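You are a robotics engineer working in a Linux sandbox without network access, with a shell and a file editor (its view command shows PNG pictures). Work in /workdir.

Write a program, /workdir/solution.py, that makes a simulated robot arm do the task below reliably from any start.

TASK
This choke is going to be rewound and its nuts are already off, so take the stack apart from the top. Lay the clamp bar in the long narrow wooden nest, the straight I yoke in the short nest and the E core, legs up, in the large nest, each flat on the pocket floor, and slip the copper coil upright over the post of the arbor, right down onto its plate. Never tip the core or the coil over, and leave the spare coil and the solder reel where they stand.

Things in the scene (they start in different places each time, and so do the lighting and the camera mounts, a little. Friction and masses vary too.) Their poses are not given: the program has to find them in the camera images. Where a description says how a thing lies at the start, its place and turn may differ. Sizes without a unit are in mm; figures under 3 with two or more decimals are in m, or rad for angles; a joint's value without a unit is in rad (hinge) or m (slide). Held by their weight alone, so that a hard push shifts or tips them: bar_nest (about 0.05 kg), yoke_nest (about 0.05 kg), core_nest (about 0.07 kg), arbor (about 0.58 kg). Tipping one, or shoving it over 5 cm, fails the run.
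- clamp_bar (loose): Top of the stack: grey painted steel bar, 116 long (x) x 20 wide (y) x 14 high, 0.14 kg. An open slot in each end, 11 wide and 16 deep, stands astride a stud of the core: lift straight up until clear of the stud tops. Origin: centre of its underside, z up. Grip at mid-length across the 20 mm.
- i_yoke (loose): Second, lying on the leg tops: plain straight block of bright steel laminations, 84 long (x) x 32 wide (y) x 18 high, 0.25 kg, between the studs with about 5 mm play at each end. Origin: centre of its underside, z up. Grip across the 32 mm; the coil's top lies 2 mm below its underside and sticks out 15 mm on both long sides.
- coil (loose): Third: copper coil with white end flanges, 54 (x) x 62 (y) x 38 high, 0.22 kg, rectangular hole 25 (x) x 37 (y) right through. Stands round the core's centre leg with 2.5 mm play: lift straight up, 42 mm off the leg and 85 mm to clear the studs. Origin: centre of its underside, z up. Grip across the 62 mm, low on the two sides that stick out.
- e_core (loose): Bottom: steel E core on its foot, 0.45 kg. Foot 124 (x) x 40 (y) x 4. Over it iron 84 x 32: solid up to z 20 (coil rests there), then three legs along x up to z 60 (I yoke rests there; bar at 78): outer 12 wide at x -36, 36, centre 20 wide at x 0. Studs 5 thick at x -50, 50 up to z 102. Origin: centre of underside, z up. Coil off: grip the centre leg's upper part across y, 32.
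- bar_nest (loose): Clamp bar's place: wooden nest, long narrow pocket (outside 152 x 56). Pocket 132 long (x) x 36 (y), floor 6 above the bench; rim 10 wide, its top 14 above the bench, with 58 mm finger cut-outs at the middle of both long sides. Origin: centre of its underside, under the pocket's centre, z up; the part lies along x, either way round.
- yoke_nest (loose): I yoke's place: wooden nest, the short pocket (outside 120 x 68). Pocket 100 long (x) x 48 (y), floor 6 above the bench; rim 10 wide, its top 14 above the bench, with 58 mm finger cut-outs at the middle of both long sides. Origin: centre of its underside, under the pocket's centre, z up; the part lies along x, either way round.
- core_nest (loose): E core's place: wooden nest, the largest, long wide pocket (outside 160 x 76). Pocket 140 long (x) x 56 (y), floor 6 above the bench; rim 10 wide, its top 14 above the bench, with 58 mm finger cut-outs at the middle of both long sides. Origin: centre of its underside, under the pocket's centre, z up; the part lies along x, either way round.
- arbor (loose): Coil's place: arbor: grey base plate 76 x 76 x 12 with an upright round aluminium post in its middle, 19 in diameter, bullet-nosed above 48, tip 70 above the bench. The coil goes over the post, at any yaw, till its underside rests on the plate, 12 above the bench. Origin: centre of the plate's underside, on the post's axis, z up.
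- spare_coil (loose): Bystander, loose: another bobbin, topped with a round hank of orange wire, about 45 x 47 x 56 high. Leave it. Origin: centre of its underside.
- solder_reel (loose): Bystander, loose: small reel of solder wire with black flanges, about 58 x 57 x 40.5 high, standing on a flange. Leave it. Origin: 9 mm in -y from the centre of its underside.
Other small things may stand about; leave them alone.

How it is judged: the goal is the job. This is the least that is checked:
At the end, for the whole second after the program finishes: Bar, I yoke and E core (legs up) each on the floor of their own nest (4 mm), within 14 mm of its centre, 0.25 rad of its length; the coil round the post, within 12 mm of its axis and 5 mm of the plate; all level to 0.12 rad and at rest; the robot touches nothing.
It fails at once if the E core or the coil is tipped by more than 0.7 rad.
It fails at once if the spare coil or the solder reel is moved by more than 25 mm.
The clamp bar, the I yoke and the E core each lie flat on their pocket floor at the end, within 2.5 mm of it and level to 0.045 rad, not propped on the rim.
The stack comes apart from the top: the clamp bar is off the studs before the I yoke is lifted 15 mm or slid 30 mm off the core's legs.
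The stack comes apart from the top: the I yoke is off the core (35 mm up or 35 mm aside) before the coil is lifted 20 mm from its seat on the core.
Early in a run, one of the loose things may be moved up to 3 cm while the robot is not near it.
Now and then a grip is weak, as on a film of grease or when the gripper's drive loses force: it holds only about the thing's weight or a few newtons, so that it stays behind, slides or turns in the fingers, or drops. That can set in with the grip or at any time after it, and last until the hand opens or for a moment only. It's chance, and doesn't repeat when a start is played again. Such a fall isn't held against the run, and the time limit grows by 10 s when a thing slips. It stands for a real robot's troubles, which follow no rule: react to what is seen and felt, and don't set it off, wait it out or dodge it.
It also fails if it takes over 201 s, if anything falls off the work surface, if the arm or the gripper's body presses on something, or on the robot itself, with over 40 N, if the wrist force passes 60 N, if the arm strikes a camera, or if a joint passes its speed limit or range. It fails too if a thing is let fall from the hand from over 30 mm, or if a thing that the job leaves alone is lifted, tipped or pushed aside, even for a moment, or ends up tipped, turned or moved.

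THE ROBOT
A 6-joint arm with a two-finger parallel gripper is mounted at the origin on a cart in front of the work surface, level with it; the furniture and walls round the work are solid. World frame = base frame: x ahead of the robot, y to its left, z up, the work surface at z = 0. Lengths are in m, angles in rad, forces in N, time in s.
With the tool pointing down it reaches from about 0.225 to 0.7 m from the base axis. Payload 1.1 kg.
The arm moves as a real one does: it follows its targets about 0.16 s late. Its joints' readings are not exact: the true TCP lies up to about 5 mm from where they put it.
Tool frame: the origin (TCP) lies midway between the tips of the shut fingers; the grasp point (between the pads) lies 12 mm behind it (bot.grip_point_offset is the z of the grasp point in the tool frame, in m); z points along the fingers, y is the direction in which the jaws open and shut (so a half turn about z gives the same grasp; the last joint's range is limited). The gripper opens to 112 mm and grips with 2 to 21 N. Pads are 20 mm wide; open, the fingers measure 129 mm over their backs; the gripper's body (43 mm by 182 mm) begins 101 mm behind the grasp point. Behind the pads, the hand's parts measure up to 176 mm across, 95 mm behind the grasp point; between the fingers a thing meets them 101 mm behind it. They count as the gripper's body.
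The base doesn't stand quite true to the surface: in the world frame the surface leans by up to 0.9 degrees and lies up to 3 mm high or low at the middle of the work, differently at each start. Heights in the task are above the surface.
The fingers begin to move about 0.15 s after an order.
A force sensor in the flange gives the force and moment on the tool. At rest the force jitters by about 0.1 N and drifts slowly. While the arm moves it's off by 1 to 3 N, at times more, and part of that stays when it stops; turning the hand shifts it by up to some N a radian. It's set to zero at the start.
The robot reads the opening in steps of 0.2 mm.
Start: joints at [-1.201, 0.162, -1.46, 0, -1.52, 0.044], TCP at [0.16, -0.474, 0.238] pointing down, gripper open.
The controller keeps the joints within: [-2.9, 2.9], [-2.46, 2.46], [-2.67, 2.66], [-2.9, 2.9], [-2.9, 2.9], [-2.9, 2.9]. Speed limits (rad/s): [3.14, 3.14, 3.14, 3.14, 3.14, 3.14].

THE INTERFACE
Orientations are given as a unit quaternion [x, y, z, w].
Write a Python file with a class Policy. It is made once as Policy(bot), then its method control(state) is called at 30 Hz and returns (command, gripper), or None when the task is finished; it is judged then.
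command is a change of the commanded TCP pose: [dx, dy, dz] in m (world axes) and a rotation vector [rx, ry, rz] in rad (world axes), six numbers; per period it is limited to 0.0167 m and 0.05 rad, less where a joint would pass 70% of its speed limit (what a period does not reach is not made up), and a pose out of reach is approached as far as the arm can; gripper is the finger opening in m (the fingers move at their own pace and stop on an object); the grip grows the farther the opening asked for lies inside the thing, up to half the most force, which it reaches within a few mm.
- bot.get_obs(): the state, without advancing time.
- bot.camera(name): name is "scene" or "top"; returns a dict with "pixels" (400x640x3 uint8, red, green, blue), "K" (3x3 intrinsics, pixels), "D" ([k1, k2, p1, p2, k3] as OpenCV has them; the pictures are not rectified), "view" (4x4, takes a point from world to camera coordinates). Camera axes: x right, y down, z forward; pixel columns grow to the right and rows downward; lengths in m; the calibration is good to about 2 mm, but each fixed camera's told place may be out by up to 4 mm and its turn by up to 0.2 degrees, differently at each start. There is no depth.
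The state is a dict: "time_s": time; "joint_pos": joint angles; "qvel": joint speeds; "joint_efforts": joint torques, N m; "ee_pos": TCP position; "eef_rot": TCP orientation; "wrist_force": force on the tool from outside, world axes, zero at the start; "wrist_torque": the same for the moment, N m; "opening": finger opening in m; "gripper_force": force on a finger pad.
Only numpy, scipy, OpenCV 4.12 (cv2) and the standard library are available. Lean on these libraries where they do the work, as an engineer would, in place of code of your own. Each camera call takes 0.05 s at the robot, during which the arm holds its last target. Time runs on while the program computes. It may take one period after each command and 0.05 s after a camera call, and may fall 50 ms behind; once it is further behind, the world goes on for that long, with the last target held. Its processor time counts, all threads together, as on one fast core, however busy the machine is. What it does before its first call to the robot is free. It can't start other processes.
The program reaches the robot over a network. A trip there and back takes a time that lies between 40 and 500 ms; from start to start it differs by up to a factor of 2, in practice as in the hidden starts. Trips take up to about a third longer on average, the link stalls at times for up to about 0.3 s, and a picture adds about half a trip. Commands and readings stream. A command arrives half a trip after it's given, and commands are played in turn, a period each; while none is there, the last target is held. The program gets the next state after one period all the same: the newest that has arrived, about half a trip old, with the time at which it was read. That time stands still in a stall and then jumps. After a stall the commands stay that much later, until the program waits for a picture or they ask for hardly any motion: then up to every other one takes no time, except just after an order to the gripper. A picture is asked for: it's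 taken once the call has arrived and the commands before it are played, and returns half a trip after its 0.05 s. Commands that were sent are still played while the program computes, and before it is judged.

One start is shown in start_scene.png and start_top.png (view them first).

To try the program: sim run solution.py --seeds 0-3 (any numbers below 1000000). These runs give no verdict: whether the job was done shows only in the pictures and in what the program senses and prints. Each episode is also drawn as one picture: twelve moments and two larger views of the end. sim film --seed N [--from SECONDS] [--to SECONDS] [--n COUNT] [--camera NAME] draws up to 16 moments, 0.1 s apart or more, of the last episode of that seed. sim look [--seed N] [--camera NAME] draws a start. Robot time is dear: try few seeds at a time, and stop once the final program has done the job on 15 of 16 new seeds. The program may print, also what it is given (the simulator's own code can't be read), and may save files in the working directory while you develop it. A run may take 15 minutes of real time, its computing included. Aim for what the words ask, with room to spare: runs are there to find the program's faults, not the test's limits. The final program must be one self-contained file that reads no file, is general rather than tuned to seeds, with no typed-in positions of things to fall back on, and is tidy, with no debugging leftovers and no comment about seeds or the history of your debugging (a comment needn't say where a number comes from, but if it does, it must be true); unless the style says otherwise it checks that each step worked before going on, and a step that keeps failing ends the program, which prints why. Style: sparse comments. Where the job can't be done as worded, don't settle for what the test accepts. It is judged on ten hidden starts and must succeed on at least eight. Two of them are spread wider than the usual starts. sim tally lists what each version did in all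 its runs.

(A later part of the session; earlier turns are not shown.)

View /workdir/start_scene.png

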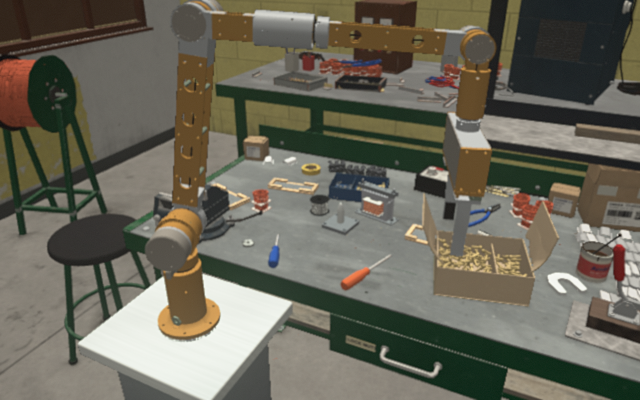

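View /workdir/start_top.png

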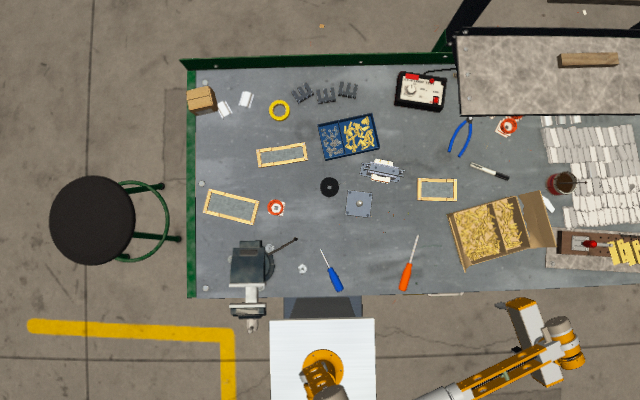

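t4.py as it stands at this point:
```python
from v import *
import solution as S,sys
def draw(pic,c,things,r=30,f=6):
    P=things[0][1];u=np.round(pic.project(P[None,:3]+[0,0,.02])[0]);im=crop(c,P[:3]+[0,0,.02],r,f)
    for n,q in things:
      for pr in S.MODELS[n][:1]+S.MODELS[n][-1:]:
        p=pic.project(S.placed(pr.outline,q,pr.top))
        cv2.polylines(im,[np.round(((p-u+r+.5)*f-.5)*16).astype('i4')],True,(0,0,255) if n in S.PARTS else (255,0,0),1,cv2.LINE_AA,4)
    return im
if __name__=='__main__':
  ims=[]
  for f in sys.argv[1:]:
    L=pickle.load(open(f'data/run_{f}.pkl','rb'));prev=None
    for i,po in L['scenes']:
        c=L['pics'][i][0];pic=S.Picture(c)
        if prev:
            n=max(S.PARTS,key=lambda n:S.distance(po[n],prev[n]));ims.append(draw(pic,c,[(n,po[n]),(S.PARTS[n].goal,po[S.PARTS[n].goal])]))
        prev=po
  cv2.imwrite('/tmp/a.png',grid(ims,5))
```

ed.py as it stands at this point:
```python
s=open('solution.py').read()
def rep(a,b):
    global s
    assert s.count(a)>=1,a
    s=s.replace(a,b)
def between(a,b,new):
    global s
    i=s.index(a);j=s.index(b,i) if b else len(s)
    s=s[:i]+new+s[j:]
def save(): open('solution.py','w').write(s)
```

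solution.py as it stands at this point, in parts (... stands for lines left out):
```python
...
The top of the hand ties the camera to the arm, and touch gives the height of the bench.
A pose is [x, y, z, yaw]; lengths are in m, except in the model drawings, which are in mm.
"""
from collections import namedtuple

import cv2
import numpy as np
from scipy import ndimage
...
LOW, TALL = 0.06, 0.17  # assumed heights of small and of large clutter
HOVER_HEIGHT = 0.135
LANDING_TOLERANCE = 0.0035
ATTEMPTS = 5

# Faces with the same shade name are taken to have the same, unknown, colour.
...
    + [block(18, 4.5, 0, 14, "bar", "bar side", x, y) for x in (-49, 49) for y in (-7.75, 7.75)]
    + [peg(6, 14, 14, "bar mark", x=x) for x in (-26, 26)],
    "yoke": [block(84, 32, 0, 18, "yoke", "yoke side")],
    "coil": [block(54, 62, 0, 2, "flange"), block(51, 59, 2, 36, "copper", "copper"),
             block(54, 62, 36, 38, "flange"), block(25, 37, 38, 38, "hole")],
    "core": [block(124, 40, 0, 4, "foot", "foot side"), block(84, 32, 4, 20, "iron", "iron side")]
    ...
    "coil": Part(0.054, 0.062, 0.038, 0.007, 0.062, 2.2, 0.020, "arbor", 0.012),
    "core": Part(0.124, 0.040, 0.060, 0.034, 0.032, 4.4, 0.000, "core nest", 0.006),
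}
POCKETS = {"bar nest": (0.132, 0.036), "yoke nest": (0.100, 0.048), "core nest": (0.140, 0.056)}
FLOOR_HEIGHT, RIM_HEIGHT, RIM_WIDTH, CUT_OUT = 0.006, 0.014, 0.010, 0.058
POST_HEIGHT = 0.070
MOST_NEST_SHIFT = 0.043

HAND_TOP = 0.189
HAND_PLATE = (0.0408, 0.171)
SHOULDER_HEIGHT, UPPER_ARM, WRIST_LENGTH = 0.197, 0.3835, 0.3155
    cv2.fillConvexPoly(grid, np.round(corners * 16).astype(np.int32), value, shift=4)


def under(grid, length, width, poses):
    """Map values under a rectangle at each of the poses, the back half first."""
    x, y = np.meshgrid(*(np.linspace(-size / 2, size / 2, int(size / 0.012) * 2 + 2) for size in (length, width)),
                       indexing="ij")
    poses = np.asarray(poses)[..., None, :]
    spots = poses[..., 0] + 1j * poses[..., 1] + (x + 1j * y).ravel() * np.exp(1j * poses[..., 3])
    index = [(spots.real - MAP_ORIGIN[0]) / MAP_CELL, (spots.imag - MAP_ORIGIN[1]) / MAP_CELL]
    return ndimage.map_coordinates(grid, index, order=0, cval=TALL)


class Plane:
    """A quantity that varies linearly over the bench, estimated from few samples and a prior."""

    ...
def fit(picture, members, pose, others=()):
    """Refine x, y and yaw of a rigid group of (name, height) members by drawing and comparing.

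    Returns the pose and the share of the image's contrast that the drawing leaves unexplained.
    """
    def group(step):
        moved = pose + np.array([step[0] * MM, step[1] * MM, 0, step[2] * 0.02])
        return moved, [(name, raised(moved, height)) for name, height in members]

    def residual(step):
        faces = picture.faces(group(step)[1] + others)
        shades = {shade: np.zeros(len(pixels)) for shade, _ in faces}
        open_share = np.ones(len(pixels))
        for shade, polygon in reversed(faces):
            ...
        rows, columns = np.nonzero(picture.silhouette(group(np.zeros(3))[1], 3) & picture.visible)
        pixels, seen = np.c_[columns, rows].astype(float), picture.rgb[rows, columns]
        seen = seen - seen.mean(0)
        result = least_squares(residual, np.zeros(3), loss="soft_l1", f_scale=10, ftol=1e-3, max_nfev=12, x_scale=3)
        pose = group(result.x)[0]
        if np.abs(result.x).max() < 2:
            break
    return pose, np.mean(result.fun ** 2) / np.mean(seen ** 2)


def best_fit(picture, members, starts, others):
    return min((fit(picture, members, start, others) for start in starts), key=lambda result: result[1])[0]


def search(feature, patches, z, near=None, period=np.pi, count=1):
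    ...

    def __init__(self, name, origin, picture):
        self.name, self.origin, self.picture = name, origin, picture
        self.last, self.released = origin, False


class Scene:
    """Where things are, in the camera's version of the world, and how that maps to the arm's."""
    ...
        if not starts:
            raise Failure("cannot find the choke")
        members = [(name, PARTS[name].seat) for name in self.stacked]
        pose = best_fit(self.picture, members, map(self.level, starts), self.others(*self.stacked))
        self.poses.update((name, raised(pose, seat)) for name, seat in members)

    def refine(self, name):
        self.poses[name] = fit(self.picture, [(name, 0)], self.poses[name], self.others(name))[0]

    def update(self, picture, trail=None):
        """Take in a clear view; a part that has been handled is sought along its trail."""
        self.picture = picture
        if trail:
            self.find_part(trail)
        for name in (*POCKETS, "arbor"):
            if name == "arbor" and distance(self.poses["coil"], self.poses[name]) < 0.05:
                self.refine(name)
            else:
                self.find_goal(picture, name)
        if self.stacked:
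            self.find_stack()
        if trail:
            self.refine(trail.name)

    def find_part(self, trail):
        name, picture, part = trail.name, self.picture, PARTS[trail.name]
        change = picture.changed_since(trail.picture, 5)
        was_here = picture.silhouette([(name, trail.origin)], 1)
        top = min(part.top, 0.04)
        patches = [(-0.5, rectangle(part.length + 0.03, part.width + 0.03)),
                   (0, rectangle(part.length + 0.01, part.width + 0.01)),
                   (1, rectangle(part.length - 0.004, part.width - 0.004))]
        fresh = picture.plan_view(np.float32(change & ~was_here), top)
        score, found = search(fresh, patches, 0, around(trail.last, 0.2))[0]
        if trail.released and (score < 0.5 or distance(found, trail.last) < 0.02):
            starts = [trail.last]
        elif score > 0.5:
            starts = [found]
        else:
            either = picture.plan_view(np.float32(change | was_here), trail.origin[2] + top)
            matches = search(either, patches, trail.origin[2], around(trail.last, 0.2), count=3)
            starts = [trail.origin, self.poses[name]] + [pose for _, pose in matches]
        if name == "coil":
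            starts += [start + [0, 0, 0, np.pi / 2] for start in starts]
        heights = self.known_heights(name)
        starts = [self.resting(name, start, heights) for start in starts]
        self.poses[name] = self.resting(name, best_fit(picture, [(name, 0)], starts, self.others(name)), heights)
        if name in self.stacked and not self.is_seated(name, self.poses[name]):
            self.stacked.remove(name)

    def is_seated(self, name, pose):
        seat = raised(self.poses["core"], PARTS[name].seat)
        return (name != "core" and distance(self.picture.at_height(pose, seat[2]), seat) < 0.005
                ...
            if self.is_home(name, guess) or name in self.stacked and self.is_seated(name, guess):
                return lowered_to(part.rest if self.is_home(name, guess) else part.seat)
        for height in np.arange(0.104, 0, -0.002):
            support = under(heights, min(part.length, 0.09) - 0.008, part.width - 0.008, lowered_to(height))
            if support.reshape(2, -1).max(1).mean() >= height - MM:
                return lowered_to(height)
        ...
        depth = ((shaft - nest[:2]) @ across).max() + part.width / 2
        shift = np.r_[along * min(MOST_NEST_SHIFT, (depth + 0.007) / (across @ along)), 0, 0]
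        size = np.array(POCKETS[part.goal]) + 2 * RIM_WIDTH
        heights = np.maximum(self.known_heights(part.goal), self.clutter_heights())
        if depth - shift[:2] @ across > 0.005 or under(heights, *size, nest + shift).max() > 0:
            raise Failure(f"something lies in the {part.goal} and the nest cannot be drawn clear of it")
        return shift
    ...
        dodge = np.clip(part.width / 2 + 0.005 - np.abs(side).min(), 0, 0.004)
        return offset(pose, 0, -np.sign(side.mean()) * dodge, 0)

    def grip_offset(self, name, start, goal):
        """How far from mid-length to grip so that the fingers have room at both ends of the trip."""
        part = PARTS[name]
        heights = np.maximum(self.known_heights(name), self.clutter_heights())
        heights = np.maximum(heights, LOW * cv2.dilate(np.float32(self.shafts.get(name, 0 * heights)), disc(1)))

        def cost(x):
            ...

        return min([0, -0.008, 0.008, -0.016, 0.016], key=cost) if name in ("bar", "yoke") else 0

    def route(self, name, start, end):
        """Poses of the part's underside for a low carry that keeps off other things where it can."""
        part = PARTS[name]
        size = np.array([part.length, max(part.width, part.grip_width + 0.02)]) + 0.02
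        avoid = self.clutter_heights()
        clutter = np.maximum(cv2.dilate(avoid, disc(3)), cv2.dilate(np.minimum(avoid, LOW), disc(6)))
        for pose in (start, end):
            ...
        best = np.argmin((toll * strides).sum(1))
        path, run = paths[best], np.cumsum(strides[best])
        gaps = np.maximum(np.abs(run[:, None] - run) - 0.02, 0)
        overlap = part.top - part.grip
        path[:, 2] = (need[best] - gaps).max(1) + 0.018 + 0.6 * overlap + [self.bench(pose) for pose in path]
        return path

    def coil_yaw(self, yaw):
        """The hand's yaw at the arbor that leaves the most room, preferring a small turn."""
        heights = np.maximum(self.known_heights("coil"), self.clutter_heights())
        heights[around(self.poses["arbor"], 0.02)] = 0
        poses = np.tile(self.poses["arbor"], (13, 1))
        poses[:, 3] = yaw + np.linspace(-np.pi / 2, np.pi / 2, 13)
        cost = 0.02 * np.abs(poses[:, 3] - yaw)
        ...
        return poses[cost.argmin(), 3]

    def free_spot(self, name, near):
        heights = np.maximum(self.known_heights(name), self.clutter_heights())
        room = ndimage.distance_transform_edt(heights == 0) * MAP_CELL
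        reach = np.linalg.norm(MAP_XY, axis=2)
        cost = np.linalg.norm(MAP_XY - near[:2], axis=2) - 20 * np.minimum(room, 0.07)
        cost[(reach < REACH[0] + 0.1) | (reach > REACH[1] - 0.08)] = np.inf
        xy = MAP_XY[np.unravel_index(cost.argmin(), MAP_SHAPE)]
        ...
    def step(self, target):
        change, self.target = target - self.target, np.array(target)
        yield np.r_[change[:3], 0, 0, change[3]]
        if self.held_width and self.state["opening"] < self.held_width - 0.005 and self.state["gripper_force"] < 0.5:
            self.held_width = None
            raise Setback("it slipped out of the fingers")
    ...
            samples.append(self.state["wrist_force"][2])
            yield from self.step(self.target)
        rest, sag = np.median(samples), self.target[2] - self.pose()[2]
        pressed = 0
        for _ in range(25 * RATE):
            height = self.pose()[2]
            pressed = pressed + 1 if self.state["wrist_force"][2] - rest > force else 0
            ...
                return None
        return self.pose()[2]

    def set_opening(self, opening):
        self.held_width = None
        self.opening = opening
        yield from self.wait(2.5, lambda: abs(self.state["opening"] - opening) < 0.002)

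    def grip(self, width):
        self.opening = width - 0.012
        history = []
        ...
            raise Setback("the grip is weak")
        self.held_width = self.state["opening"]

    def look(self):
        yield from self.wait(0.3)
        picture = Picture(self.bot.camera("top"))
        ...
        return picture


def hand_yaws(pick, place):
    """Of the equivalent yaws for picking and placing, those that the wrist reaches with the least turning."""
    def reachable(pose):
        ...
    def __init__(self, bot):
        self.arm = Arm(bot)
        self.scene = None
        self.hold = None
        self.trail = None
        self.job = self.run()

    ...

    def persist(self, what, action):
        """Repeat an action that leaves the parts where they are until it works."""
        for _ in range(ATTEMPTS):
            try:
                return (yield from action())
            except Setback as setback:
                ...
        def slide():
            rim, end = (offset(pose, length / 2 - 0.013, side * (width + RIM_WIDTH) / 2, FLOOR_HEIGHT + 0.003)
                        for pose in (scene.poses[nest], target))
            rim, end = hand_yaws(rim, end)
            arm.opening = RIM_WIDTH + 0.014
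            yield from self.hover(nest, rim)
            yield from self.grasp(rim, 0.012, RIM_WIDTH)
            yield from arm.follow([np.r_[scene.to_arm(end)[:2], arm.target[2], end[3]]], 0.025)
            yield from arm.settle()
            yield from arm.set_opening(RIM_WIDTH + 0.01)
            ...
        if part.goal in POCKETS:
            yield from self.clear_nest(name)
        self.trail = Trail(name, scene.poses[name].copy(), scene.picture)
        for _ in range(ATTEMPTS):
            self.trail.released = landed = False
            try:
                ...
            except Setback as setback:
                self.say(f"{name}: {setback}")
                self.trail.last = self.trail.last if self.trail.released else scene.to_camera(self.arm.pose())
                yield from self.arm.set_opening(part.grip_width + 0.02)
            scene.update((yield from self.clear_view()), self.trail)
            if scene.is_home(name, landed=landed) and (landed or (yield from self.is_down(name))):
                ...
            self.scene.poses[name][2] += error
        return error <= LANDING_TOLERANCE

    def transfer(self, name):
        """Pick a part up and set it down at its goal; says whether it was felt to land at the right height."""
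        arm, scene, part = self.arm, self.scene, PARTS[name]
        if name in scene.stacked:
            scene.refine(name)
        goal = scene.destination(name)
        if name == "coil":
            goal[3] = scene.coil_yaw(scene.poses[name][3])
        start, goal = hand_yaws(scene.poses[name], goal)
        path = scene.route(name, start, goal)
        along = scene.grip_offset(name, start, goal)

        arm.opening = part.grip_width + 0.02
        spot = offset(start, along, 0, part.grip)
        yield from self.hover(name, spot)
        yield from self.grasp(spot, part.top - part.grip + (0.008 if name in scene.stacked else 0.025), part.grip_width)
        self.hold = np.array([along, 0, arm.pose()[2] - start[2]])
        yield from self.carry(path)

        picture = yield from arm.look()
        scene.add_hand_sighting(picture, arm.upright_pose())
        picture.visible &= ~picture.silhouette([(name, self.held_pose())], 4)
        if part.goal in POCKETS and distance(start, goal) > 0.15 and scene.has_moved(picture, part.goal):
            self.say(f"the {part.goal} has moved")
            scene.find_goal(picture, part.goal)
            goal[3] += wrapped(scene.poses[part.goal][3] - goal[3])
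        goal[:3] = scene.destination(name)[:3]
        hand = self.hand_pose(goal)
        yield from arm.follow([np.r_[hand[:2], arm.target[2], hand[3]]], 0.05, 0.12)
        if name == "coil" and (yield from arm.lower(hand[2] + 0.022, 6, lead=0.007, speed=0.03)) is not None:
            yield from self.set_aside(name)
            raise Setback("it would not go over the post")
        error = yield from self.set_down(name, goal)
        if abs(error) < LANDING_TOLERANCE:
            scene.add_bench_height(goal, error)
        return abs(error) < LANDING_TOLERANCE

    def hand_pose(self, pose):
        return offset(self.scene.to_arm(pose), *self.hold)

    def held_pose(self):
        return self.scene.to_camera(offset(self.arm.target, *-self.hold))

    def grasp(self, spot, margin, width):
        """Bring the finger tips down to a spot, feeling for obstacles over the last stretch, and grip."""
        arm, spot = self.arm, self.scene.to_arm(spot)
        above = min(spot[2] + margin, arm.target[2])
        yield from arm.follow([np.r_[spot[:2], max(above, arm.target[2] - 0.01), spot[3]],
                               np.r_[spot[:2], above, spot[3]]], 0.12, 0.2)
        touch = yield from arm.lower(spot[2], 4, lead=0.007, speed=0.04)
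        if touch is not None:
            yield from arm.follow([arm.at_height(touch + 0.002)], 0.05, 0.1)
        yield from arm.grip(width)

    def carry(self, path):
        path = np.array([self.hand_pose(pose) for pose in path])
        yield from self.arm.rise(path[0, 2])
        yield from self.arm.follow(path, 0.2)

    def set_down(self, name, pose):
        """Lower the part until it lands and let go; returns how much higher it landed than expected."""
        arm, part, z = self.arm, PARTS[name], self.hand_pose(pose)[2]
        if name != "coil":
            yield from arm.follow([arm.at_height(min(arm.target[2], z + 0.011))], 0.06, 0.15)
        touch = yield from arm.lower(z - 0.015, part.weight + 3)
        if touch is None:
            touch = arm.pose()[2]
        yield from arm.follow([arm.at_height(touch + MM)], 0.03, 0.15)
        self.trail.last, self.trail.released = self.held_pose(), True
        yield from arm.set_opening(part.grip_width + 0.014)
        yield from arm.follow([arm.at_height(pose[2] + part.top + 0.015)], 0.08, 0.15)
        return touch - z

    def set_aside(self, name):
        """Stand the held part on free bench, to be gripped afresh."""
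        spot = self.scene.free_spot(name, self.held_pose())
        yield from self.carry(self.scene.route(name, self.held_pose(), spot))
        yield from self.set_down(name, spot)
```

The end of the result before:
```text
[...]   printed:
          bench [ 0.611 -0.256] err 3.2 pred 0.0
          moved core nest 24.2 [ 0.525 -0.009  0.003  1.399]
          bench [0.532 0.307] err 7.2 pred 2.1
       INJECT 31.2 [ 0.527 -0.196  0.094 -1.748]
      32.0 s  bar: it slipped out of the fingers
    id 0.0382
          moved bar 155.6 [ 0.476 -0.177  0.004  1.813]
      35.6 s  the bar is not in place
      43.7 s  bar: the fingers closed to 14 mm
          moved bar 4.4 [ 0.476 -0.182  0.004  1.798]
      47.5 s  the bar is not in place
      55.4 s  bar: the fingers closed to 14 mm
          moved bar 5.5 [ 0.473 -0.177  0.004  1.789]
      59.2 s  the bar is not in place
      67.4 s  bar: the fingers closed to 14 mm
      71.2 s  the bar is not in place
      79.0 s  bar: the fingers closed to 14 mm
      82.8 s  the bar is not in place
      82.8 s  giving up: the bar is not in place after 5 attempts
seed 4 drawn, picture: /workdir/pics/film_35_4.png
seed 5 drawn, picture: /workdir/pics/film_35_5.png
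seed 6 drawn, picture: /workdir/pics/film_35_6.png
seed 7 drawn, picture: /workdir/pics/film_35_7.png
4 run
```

```bash
cd /workdir; cat > t8.py <<'E'
from t4 import *
ims=[]
for a in sys.argv[1:]:
    f,n,*ks=a.split(':');L=pickle.load(open(f'data/run_{f}.pkl','rb'))
    for k in ks:
        i,po=L['scenes'][int(k)];c=L['pics'][i][0];ims.append(draw(S.Picture(c),c,[(n,po[n])],39,6))
cv2.imwrite('/tmp/a.png',grid(ims,4))
E
python3 t8.py 0.0114:bar:1 0.0114:yoke:3:4 0.0114:coil:5:6:9 0.0131:bar:1:2 0.0407:bar:1:2 0.0382:bar:1:2; sim film --seed 4 --from 61 --to 200 --n 12
```

View /tmp/a.png

```text
picture: /workdir/pics/part_6_4.png
```

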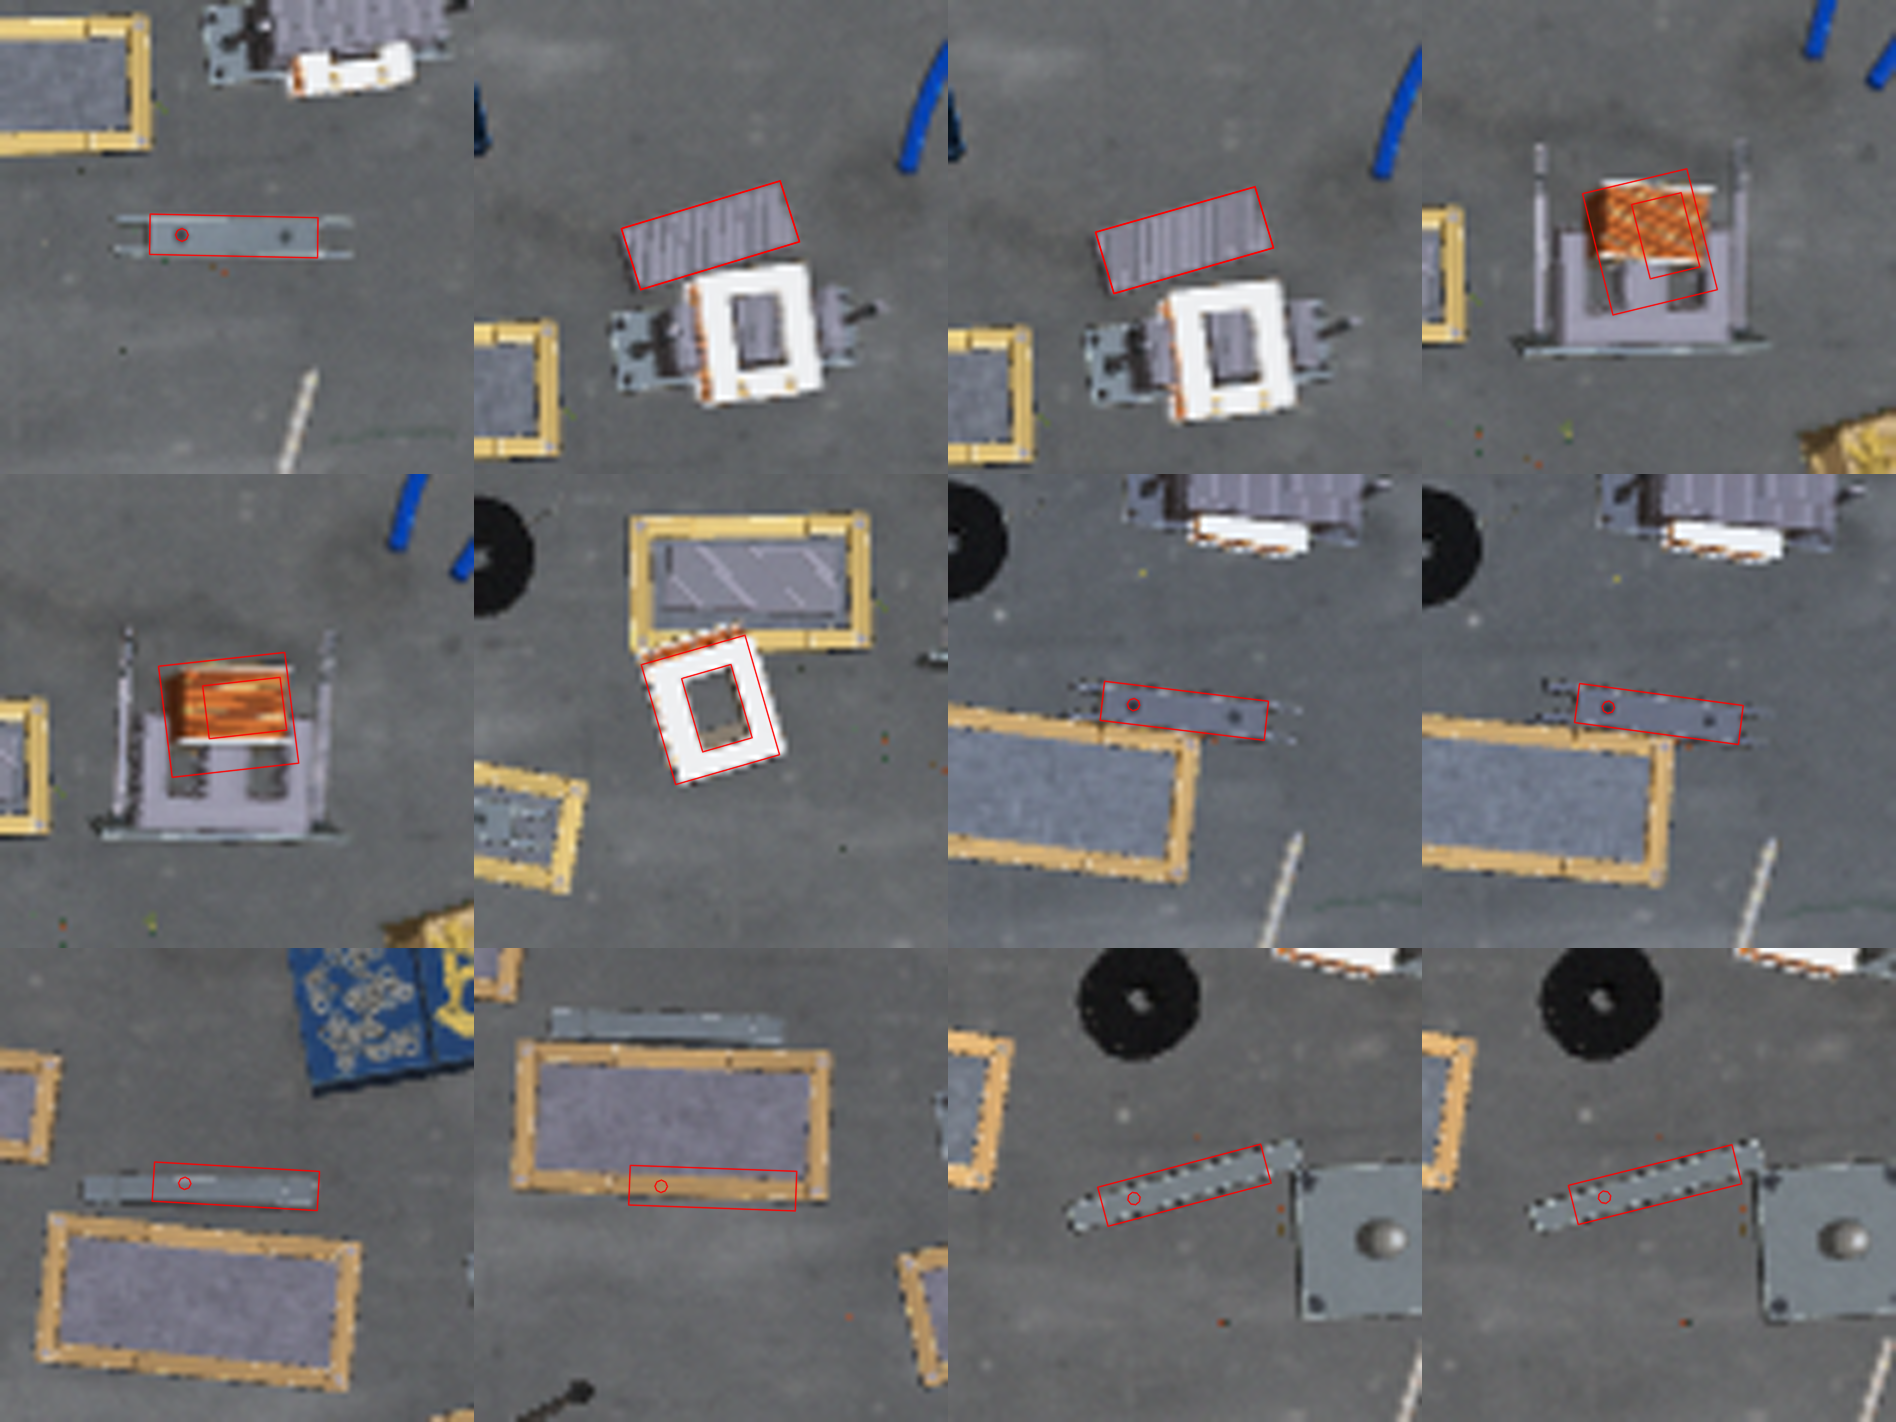

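```bash
cd /workdir; mkdir -p old; mv data/run_* old/; python3 - <<'E'
from ed import *
rep('''    "coil": [block(54''','''    "bar on its side": [block(116, 14, 0, 20, "bar", "bar side")],
    "yoke on its side": [block(84, 18, 0, 32, "yoke", "yoke side")],
    "coil": [block(54''')
rep('''POCKETS = {''','''BLOCKS = ("bar", "yoke")
POCKETS = {''')
rep('''HAND_TOP =''','''# x and z of the finger tips on the part, the hand's turn on it, its width there and each open finger's gap to it.
Grip = namedtuple("Grip", "x z turn width gap")
FINGER_WIDTH, FINGER_THICKNESS, RELEASE_GAP = 0.020, 0.0085, 0.006
HAND_TOP =''')
between("def under(","    poses = np.asarray",'''def under(grid, length, width, poses, spacing=0.006):
    """Map values under a rectangle at each of the poses, the back half first."""
    axes = (np.linspace(-size / 2, size / 2, 2 * int(size / spacing / 2 + 1)) for size in (length, width))
    x, y = np.meshgrid(*axes, indexing="ij")
''')
rep('''class Plane:''','''def hand_on(pose, grip):
    return offset(pose, grip.x, 0, grip.z) + [0, 0, 0, grip.turn]


def part_in(hand, grip):
    return offset(hand - [0, 0, 0, grip.turn], -grip.x, 0, -grip.z)


def tallest_under_fingers(heights, pose, grip):
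    sweep = grip.gap + FINGER_THICKNESS
    fingers = [offset(hand_on(pose, grip), 0, side * (grip.width + sweep) / 2, 0) for side in (-1, 1)]
    return under(heights, FINGER_WIDTH + 0.002, sweep, fingers, MAP_CELL).max()


def within_wrist_range(pick, place, turn=0.0):
    """Of the equivalent yaws for picking and placing, those that the wrist reaches with the least turning."""
    def reachable(pose):
        poses = [np.r_[pose[:3], wrapped(pose[3] + turn) - turn + half * np.pi] for half in (-1, 0, 1)]
        return [pose for pose in poses if abs(np.arctan2(pose[1], pose[0]) - pose[3] - turn) < 2.6]

    return min(((a, b) for a in reachable(pick) for b in reachable(place)),
               key=lambda pair: abs(pair[0][3] + turn - LOOK_POSE[3]) + 3 * abs(pair[1][3] - pair[0][3]))


class Plane:''')
between("def hand_yaws","class Policy","")
rep("hand_yaws(rim, end)","within_wrist_range(rim, end)")
rep("Returns the pose and the share of the image's contrast that the drawing leaves unexplained.","Returns the pose and the misfit as a share of the misfit without the group.")
rep('''    def residual(step):
        faces = picture.faces(group(step)[1] + others)
''','''    def residual(things):
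        faces = picture.faces(things) if things else []
''')
rep('''least_squares(residual, np.zeros(3), loss="soft_l1", f_scale=10, ftol=1e-3, max_nfev=12, x_scale=3)''','''least_squares(lambda step: residual(group(step)[1] + others), np.zeros(3),
                               loss="soft_l1", f_scale=10, ftol=1e-3, max_nfev=12, x_scale=3)''')
rep("np.mean(result.fun ** 2) / np.mean(seen ** 2)","np.mean(result.fun ** 2) / np.mean(residual(others) ** 2)")
rep('''def best_fit(picture, members, starts, others):
    return min((fit(picture, members, start, others) for start in starts), key=lambda result: result[1])[0]
''','''def best_fit(picture, candidates, others):
    fits = [fit(picture, members, start, others) for members, start in candidates]
    return min(fits, key=lambda result: result[1])[0]
''')
rep("best_fit(self.picture, members, map(self.level, starts), ","best_fit(self.picture, [(members, self.level(start)) for start in starts], ")
between("    def update(self","    def is_seated",'''    def update(self, picture, trail=None):
        """Take in a clear view; a part that has been handled is sought along its trail."""
        self.picture = picture
        for name in POCKETS:
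            self.find_goal(picture, name)
        if trail:
            self.find_part(trail)
        if distance(self.poses["coil"], self.poses["arbor"]) < 0.05 or not self.find_goal(picture, "arbor"):
            self.refine("arbor")
        if self.stacked:
            self.find_stack()

    def find_part(self, trail):
        name, picture, part = trail.name, self.picture, PARTS[trail.name]
        change = picture.changed_since(trail.picture, 5)
        was_here = picture.silhouette([(name, trail.origin)], 1)
        top = min(part.top, 0.04)
        patches = [(-0.5, rectangle(part.length + 0.03, part.width + 0.03)),
                   (0, rectangle(part.length + 0.01, part.width + 0.01)),
                   (1, rectangle(part.length - 0.004, part.width - 0.004))]
        starts, models = [trail.last], [name]
        if not trail.released:
            starts = [self.poses[name]]
            for evidence, z in ((change & ~was_here, 0), (change | was_here, trail.origin[2])):
                plan = picture.plan_view(np.float32(evidence), z + top)
                matches = search(plan, patches, z, around(trail.last, 0.22), count=2)
                starts += [pose for score, pose in matches if score > 0.25]
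            if name == "coil":
                starts += [start + [0, 0, 0, np.pi / 2] for start in starts]
            if name in BLOCKS:
                models.append(f"{name} on its side")
        heights = self.known_heights(name)
        candidates = [([(model, 0)], self.resting(name, start, heights)) for start in starts for model in models]
        self.poses[name] = self.resting(name, best_fit(picture, candidates, self.others(name)), heights)
        if name in self.stacked and not self.is_seated(name, self.poses[name]):
            self.stacked.remove(name)

''')
rep("min(part.length, 0.09) - 0.008, part.width - 0.008,","min(part.length, 0.09) - 0.008, 0.35 * part.width,")
between("    def grip_offset","    def route(self",'''    def obstacles(self, name):
        heights = np.maximum(self.known_heights(name), self.clutter_heights())
        if name in self.shafts:
            heights[ndimage.binary_dilation(self.shafts[name])] = LOW
        return heights

    def plan(self, name, failed):
        """A grip with room for the fingers, the part's start pose, and its goal pose if that grip suits the goal."""
        part, heights = PARTS[name], self.obstacles(name)
        reach = part.length / 2 - 0.006 if name in BLOCKS else 0
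        ways = [(0.0, part.grip_width, [x for x in np.arange(-6, 7) * 0.008 if abs(x) <= reach + 1e-6])]
        if name in ("yoke", "coil") and name not in self.stacked:
            ways.append((np.pi / 2, part.length, [0.0]))
        options = []
        for turn, width, spots in ways:
            goal = self.destination(name)
            if name == "coil":
                goal[3] = self.coil_yaw(self.poses[name][3] + turn, heights) - turn
            start, goal = within_wrist_range(self.poses[name], goal, turn)
            for x, gap in product(spots, (0.010, 0.007, 0.004)):
                grip = Grip(x, part.grip, turn, width, gap)
                blocked = tallest_under_fingers(heights, start, grip) - start[2] + self.bench(start)
                grip = grip._replace(z=max(part.grip, blocked + 0.002))
                suits = name == "coil" or (tallest_under_fingers(heights, goal, grip._replace(gap=RELEASE_GAP))
                                           < part.rest + grip.z - MM)
                cost = abs(x) + 3 * (grip.z - part.grip) + 3 * (0.01 - gap) + 0.02 * turn + 0.05 * (not suits)
                cost += (grip.z > part.top - 0.005) + sum(0.2 * np.exp(-abs(x - old.x) / 0.01)
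                                                          for old in failed if old.turn == turn)
                options.append((cost, grip._replace(z=min(grip.z, part.top - 0.005)), start, goal if suits else None))
        return min(options, key=lambda option: option[0])[1:]

    def drawn_clear(self, name, pose):
        """A fallen block's pose once drawn away from anything beside it that it could catch on while rising."""
        part = PARTS[name]
        if name not in BLOCKS or name in self.stacked:
            return pose
        sides = [offset(pose, 0, side * (part.width / 2 + 0.002), 0) for side in (-1, 1)]
        right, left = under(self.obstacles(name), part.length, 0.012, sides).max(1) > pose[2] + part.top + 0.015
        return offset(pose, 0, 0.018 * (int(right) - int(left)), 0)

''')
rep("def route(self, name, start, end):","def route(self, name, start, end, grip):")
rep("        size = np.array([part.length, max(part.width, part.grip_width + 0.02)]) + 0.02\n","""        fingers = np.abs(turned([0, grip.width + 2 * FINGER_THICKNESS], grip.turn))
        size = np.maximum([part.length, part.width], fingers) + 0.02
""")
rep("        overlap = part.top - part.grip\n","        room_to_slide = 0.007 + 0.8 * (part.top - part.grip)\n")
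rep("+ 0.018 + 0.6 * overlap +","+ room_to_slide +")
rep('''    def coil_yaw(self, yaw):''','''    def coil_yaw(self, yaw, heights):''')
rep('''        heights = np.maximum(self.known_heights("coil"), self.clutter_heights())
        heights[around(self.poses["arbor"], 0.02)] = 0
''','''        heights = heights * ~around(self.poses["arbor"], 0.02)
''')
rep('''        heights = np.maximum(self.known_heights(name), self.clutter_heights())
        room = ndimage.distance_transform_edt(heights == 0)''','''        room = ndimage.distance_transform_edt(self.obstacles(name) == 0)''')
rep("np.minimum(room, 0.07)","np.minimum(room, 0.075)")
rep("heights = np.maximum(self.known_heights(part.goal), self.clutter_heights())\n        if depth - shift[:2] @ across > 0.005 or under(heights, *size, nest + shift).max() > 0:","if depth - shift[:2] @ across > 0.005 or under(self.obstacles(part.goal), *size, nest + shift).max() > 0:")
rep("from collections import namedtuple\n","from collections import namedtuple\nfrom itertools import product\n")
between("        pressed = 0\n","    def set_opening",'''        pressed, heights = 0, []
        while True:
            height = self.pose()[2]
            heights.append(height)
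            pressed = pressed + 1 if self.state["wrist_force"][2] - rest > force else 0
            stalled = len(heights) > 3 * RATE and heights[-3 * RATE] - height < 0.5 * MM
            resting = self.target[2] <= z and np.abs(self.state["qvel"]).max() < 0.004
            if pressed >= 2:
                return height
            if height + sag < z + (1.5 if resting else 0.4) * MM:
                return None
            if stalled:
                return height
            next_z = max(z, self.target[2] - speed / RATE, height + sag - lead)
            yield from self.step(self.at_height(min(next_z, self.target[2])))

''')
between("    def grip(self","    def look(self",'''    def grip(self, least, most):
        """Close on something between the least and the most width; returns its width."""
        self.opening = max(least - 0.009, 0)
        history = []

        def closed():
            history.append((self.state["time_s"], self.state["opening"]))
            recent = [opening for time, opening in set(history) if time > history[-1][0] - 0.2]
            return len(recent) > 3 and np.ptp(recent) < 0.3 * MM and history[-1][1] < history[0][1] - 0.002

        yield from self.wait(3, closed)
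        width = self.state["opening"]
        if not least <= width <= most:
            raise Setback(f"the fingers closed to {width / MM:.0f} mm")
        if self.state["gripper_force"] < 6:
            raise Setback("the grip is weak")
        self.held_width = width
        return width

''')
rep('''self.state["opening"] < self.held_width - 0.005 and''','''self.state["opening"] < self.held_width - 0.004 and''')
rep('''            yield from self.grasp(rim, 0.012, RIM_WIDTH)
''','''            yield from self.reach_down(rim, 0.012, 0.003)
            yield from arm.grip(RIM_WIDTH - 0.003, RIM_WIDTH + 0.003)
''')
rep("        self.hold = None\n","        self.grip = None\n")
rep("        self.last, self.released = origin, False\n","        self.last, self.released = origin, False\n        self.failed_grips = []\n")
rep("yield from self.arm.set_opening(part.grip_width + 0.02)","yield from self.arm.set_opening(self.grip.width + 2 * self.grip.gap)")
rep("        for _ in range(ATTEMPTS):\n            self.trail.released","        for _ in range(ATTEMPTS):\n            self.trail.released")
rep("ATTEMPTS = 5","ATTEMPTS = 6")
between("    def transfer(self",None,'''    def transfer(self, name):
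        """Pick a part up and take it to its goal, or aside if it is badly held; says whether it was felt to land."""
        scene, part = self.scene, PARTS[name]
        stacked = name in scene.stacked
        if stacked:
            scene.refine(name)
        self.grip, start, goal = scene.plan(name, self.trail.failed_grips)
        width = yield from self.pick(name, start)
        start = scene.drawn_clear(name, start)

        on_its_side = name in BLOCKS and abs(width - part.top) < 0.003
        perched = name == "coil" and not stacked and start[2] - scene.bench(start) > 0.002 and not scene.is_home(name)
        if goal is not None and abs(width - self.grip.width) < 0.003 and not perched:
            return (yield from self.deliver(name, start, goal))
        self.say(f"the {name} lies {'on its side' if on_its_side else 'awkwardly'}; setting it down on free bench")
        yield from self.set_aside(name, start)
        if on_its_side:
            yield from self.roll_over(name)
        return False

    def pick(self, name, pose):
        arm, scene, part, grip = self.arm, self.scene, PARTS[name], self.grip
        spot = hand_on(pose, grip)
        least, most, margin = grip.width - 0.003, grip.width + 0.003, part.top - grip.z + 0.008
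        if name not in scene.stacked:
            least = (part.top if name in BLOCKS and not grip.turn else min(grip.width, part.length)) - 0.003
            most += 0.007
            beside = under(scene.obstacles(name), 0.04, grip.width + 0.06, spot).max() + scene.bench(spot)
            margin = max(margin + 0.015, beside + 0.008 - spot[2])
        arm.opening = grip.width + 2 * grip.gap
        yield from self.hover(name, spot)
        self.trail.failed_grips.append(grip)
        yield from self.reach_down(spot, margin, part.top - grip.z - 0.002)
        width = yield from arm.grip(least, most)
        self.trail.failed_grips.clear()
        self.grip = grip._replace(z=arm.pose()[2] - pose[2])
        return width

    def reach_down(self, spot, margin, shortfall):
        """Bring the finger tips down to a spot, or nearly, feeling for obstacles over the last stretch."""
        arm, spot = self.arm, self.scene.to_arm(spot)
        above = min(spot[2] + margin, arm.target[2])
        yield from arm.follow([np.r_[spot[:2], max(above, arm.target[2] - 0.01), spot[3]],
                               np.r_[spot[:2], above, spot[3]]], 0.12, 0.2)
        touch = yield from arm.lower(spot[2], 4, lead=0.007, speed=0.04)
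        if touch is not None:
            yield from arm.follow([arm.at_height(touch + 0.0015)], 0.05, 0.1)
            if touch - spot[2] > shortfall:
                raise Setback("a finger came down on something")

    def deliver(self, name, start, goal):
        arm, scene, part = self.arm, self.scene, PARTS[name]
        yield from self.carry(scene.route(name, start, goal, self.grip))
        picture = yield from arm.look()
        scene.add_hand_sighting(picture, arm.upright_pose())
        picture.visible &= ~picture.silhouette([(name, self.held_pose())], 4)
        if part.goal in POCKETS and name in scene.stacked and scene.has_moved(picture, part.goal):
            self.say(f"the {part.goal} has moved")
            scene.find_goal(picture, part.goal)
            goal[3] += wrapped(scene.poses[part.goal][3] - goal[3])
        goal[:3] = scene.destination(name)[:3]
        hand = self.hand_pose(goal)
        yield from arm.follow([np.r_[hand[:2], arm.target[2], hand[3]]], 0.05, 0.12)
        if name == "coil":
            if (yield from arm.lower(hand[2] + 0.02, 6, lead=0.007, speed=0.03)) is not None:
                self.say("the coil does not go over the post; setting it down on free bench")
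                yield from self.set_aside(name, self.held_pose())
                return False
        error = yield from self.set_down(name, goal)
        yield from arm.follow([arm.at_height(goal[2] + part.top + 0.015)], 0.08, 0.15)
        if abs(error) < LANDING_TOLERANCE and name in scene.stacked:
            scene.add_bench_height(goal, error)
        return abs(error) < LANDING_TOLERANCE

    def hand_pose(self, pose):
        return hand_on(self.scene.to_arm(pose), self.grip)

    def held_pose(self):
        return self.scene.to_camera(part_in(self.arm.target, self.grip))

    def carry(self, path):
        arm, path = self.arm, np.array([self.hand_pose(pose) for pose in path])
        if distance(path[0], arm.target) > 0.008:
            yield from arm.follow([np.r_[path[0, :2], arm.target[2] + MM, path[0, 3]]], 0.03)
        yield from arm.rise(path[0, 2])
        yield from arm.follow(path, 0.2)

    def set_down(self, name, pose):
        """Lower the part until it lands and let go; returns how much higher it landed than expected."""
        arm, z = self.arm, self.hand_pose(pose)[2]
        yield from arm.follow([arm.at_height(min(arm.target[2], z + 0.011))], 0.06, 0.15)
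        touch = yield from arm.lower(z - 0.018, PARTS[name].weight + 3)
        if touch is None:
            touch = arm.pose()[2]
        yield from arm.follow([arm.at_height(touch + MM)], 0.03, 0.15)
        self.trail.last, self.trail.released = self.held_pose(), True
        yield from arm.set_opening(arm.held_width + 2 * RELEASE_GAP)
        return touch - z

    def set_aside(self, name, start):
        spot = self.scene.free_spot(name, start)
        yield from self.carry(self.scene.route(name, start, spot, self.grip))
        yield from self.set_down(name, spot)

    def roll_over(self, name):
        """Tip the block between the open fingers flat, back towards where it came from, with one finger."""
        arm, part, pose = self.arm, PARTS[name], self.trail.last
        side = np.sign(turned(self.trail.origin[:2] - pose[:2], -pose[3])[1])
        opening = 0.03 + part.width
        yield from arm.set_opening(opening)
        push = offset(self.scene.to_arm(pose), 0, side * (opening - part.top) / 2, 0)
        push[2] = self.scene.bench(pose) + 0.7 * part.width
        arc = [offset(push, 0, side * y * part.width, z * part.width)
               for y, z in ((-0.1, 0), (0.2, 0.17), (0.4, 0.27), (0.65, 0.33), (1.1, 0.33))]
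        yield from arm.follow(arc[:1], 0.04)
        yield from arm.settle()
        yield from arm.follow(arc, 0.04, 0.1)
        self.trail.released = False
''')
save()
E
cat > t9.py <<'E'
from t4 import *
import time
np.set_printoptions(precision=3,suppress=True)
ims=[]
for a in sys.argv[1:]:
    f,n,k0,*ks=a.split(':');L=pickle.load(open(f,'rb'))
    for k in ks:
        sc=S.Scene(S.Picture(L['pics'][0][0]));i,po=L['scenes'][int(k0)];sc.poses={a:b.copy() for a,b in po.items()};sc.picture=S.Picture(L['pics'][i][0])
        sc.bench.add(po['core nest'],po['core nest'][2]);sc.bench.add(po['arbor'],po['arbor'][2]);sc.bench.add(po['bar nest'],po['bar nest'][2])
        sc.stacked=list(S.PARTS)[list(S.PARTS).index(n):]
        tr=S.Trail(n,po[n].copy(),sc.picture);i,p2=L['scenes'][int(k)];tr.last=L['scenes'][int(k0)+1][1][n]
        c=L['pics'][i][0];t=time.process_time();sc.update(S.Picture(c),tr);t1=time.process_time()-t
        g,st,go=sc.plan(n,[]);print(a,k,sc.poses[n],n in sc.stacked,np.array(g),go is not None,sc.drawn_clear(n,st)-st,round(t1,1),round(time.process_time()-t,1))
        im=draw(sc.picture,c,[(n,sc.poses[n])],39,6);u=np.round(sc.picture.project(sc.poses[n][None,:3]+[0,0,.02])[0])
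        for sd in(-1,1):
            p=sc.picture.project(S.placed(S.rectangle(.02,.0085,0,sd*(g.width/2+g.gap+.004)),S.hand_on(st,g)));cv2.polylines(im,[((p-u+39.5)*6).astype('i4')],True,(0,255,0))
        ims.append(im)
cv2.imwrite('/tmp/a.png',grid(ims,4))
E
OMP_NUM_THREADS=1 python3 t9.py old/run_0.0114.pkl:bar:0:1 old/run_0.0114.pkl:yoke:2:3:4 old/run_0.0114.pkl:coil:5:9 old/run_0.0131.pkl:bar:0:1:2 old/run_0.0407.pkl:bar:0:1:2:3:4 old/run_0.0382.pkl:bar:0:1:2
```

View /tmp/a.png

```text
old/run_0.0114.pkl:bar:0:1 1 [ 0.461 -0.255  0.006  1.517] False [0.    0.004 0.    0.02  0.01 ] True [0. 0. 0. 0.] 1.9 2.0
old/run_0.0114.pkl:yoke:2:3:4 3 [ 0.613 -0.295  0.006  1.834] False [0.    0.004 1.571 0.084 0.01 ] False [0.017 0.005 0.    0.   ] 1.6 1.7
old/run_0.0114.pkl:yoke:2:3:4 4 [ 0.614 -0.295  0.006  1.819] False [0.    0.004 1.571 0.084 0.01 ] False [0.017 0.004 0.    0.   ] 2.1 2.2
old/run_0.0114.pkl:coil:5:9 9 [ 0.477 -0.135  0.006  1.817] False [0.    0.007 1.571 0.054 0.01 ] True [0. 0. 0. 0.] 3.1 3.1
old/run_0.0131.pkl:bar:0:1:2 1 [ 0.461 -0.239 -0.     1.429] False [0.024 0.004 0.    0.02  0.01 ] False [0. 0. 0. 0.] 2.7 2.8
old/run_0.0131.pkl:bar:0:1:2 2 [ 0.462 -0.24  -0.     1.415] False [0.032 0.004 0.    0.02  0.01 ] False [0. 0. 0. 0.] 2.6 2.7
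old/run_0.0407.pkl:bar:0:1:2:3:4 1 [0.58  0.033 0.005 1.568] False [0.    0.008 0.    0.02  0.01 ] True [0. 0. 0. 0.] 1.7 1.8
old/run_0.0407.pkl:bar:0:1:2:3:4 2 [0.474 0.003 0.005 1.452] False [-0.016  0.008  0.     0.02   0.01 ] True [0. 0. 0. 0.] 1.3 1.4
old/run_0.0407.pkl:bar:0:1:2:3:4 3 [0.474 0.005 0.005 1.453] False [-0.016  0.008  0.     0.02   0.01 ] True [0. 0. 0. 0.] 1.3 1.4
old/run_0.0407.pkl:bar:0:1:2:3:4 4 [0.58  0.033 0.005 1.582] False [0.    0.008 0.    0.02  0.01 ] True [0. 0. 0. 0.] 1.1 1.2
old/run_0.0382.pkl:bar:0:1:2 1 [ 0.475 -0.177  0.003  1.831] False [0.    0.004 0.    0.02  0.01 ] True [0. 0. 0. 0.] 1.1 1.2
old/run_0.0382.pkl:bar:0:1:2 2 [ 0.475 -0.178  0.003  1.839] False [0.    0.004 0.    0.02  0.01 ] True [0. 0. 0. 0.] 1.2 1.2
```

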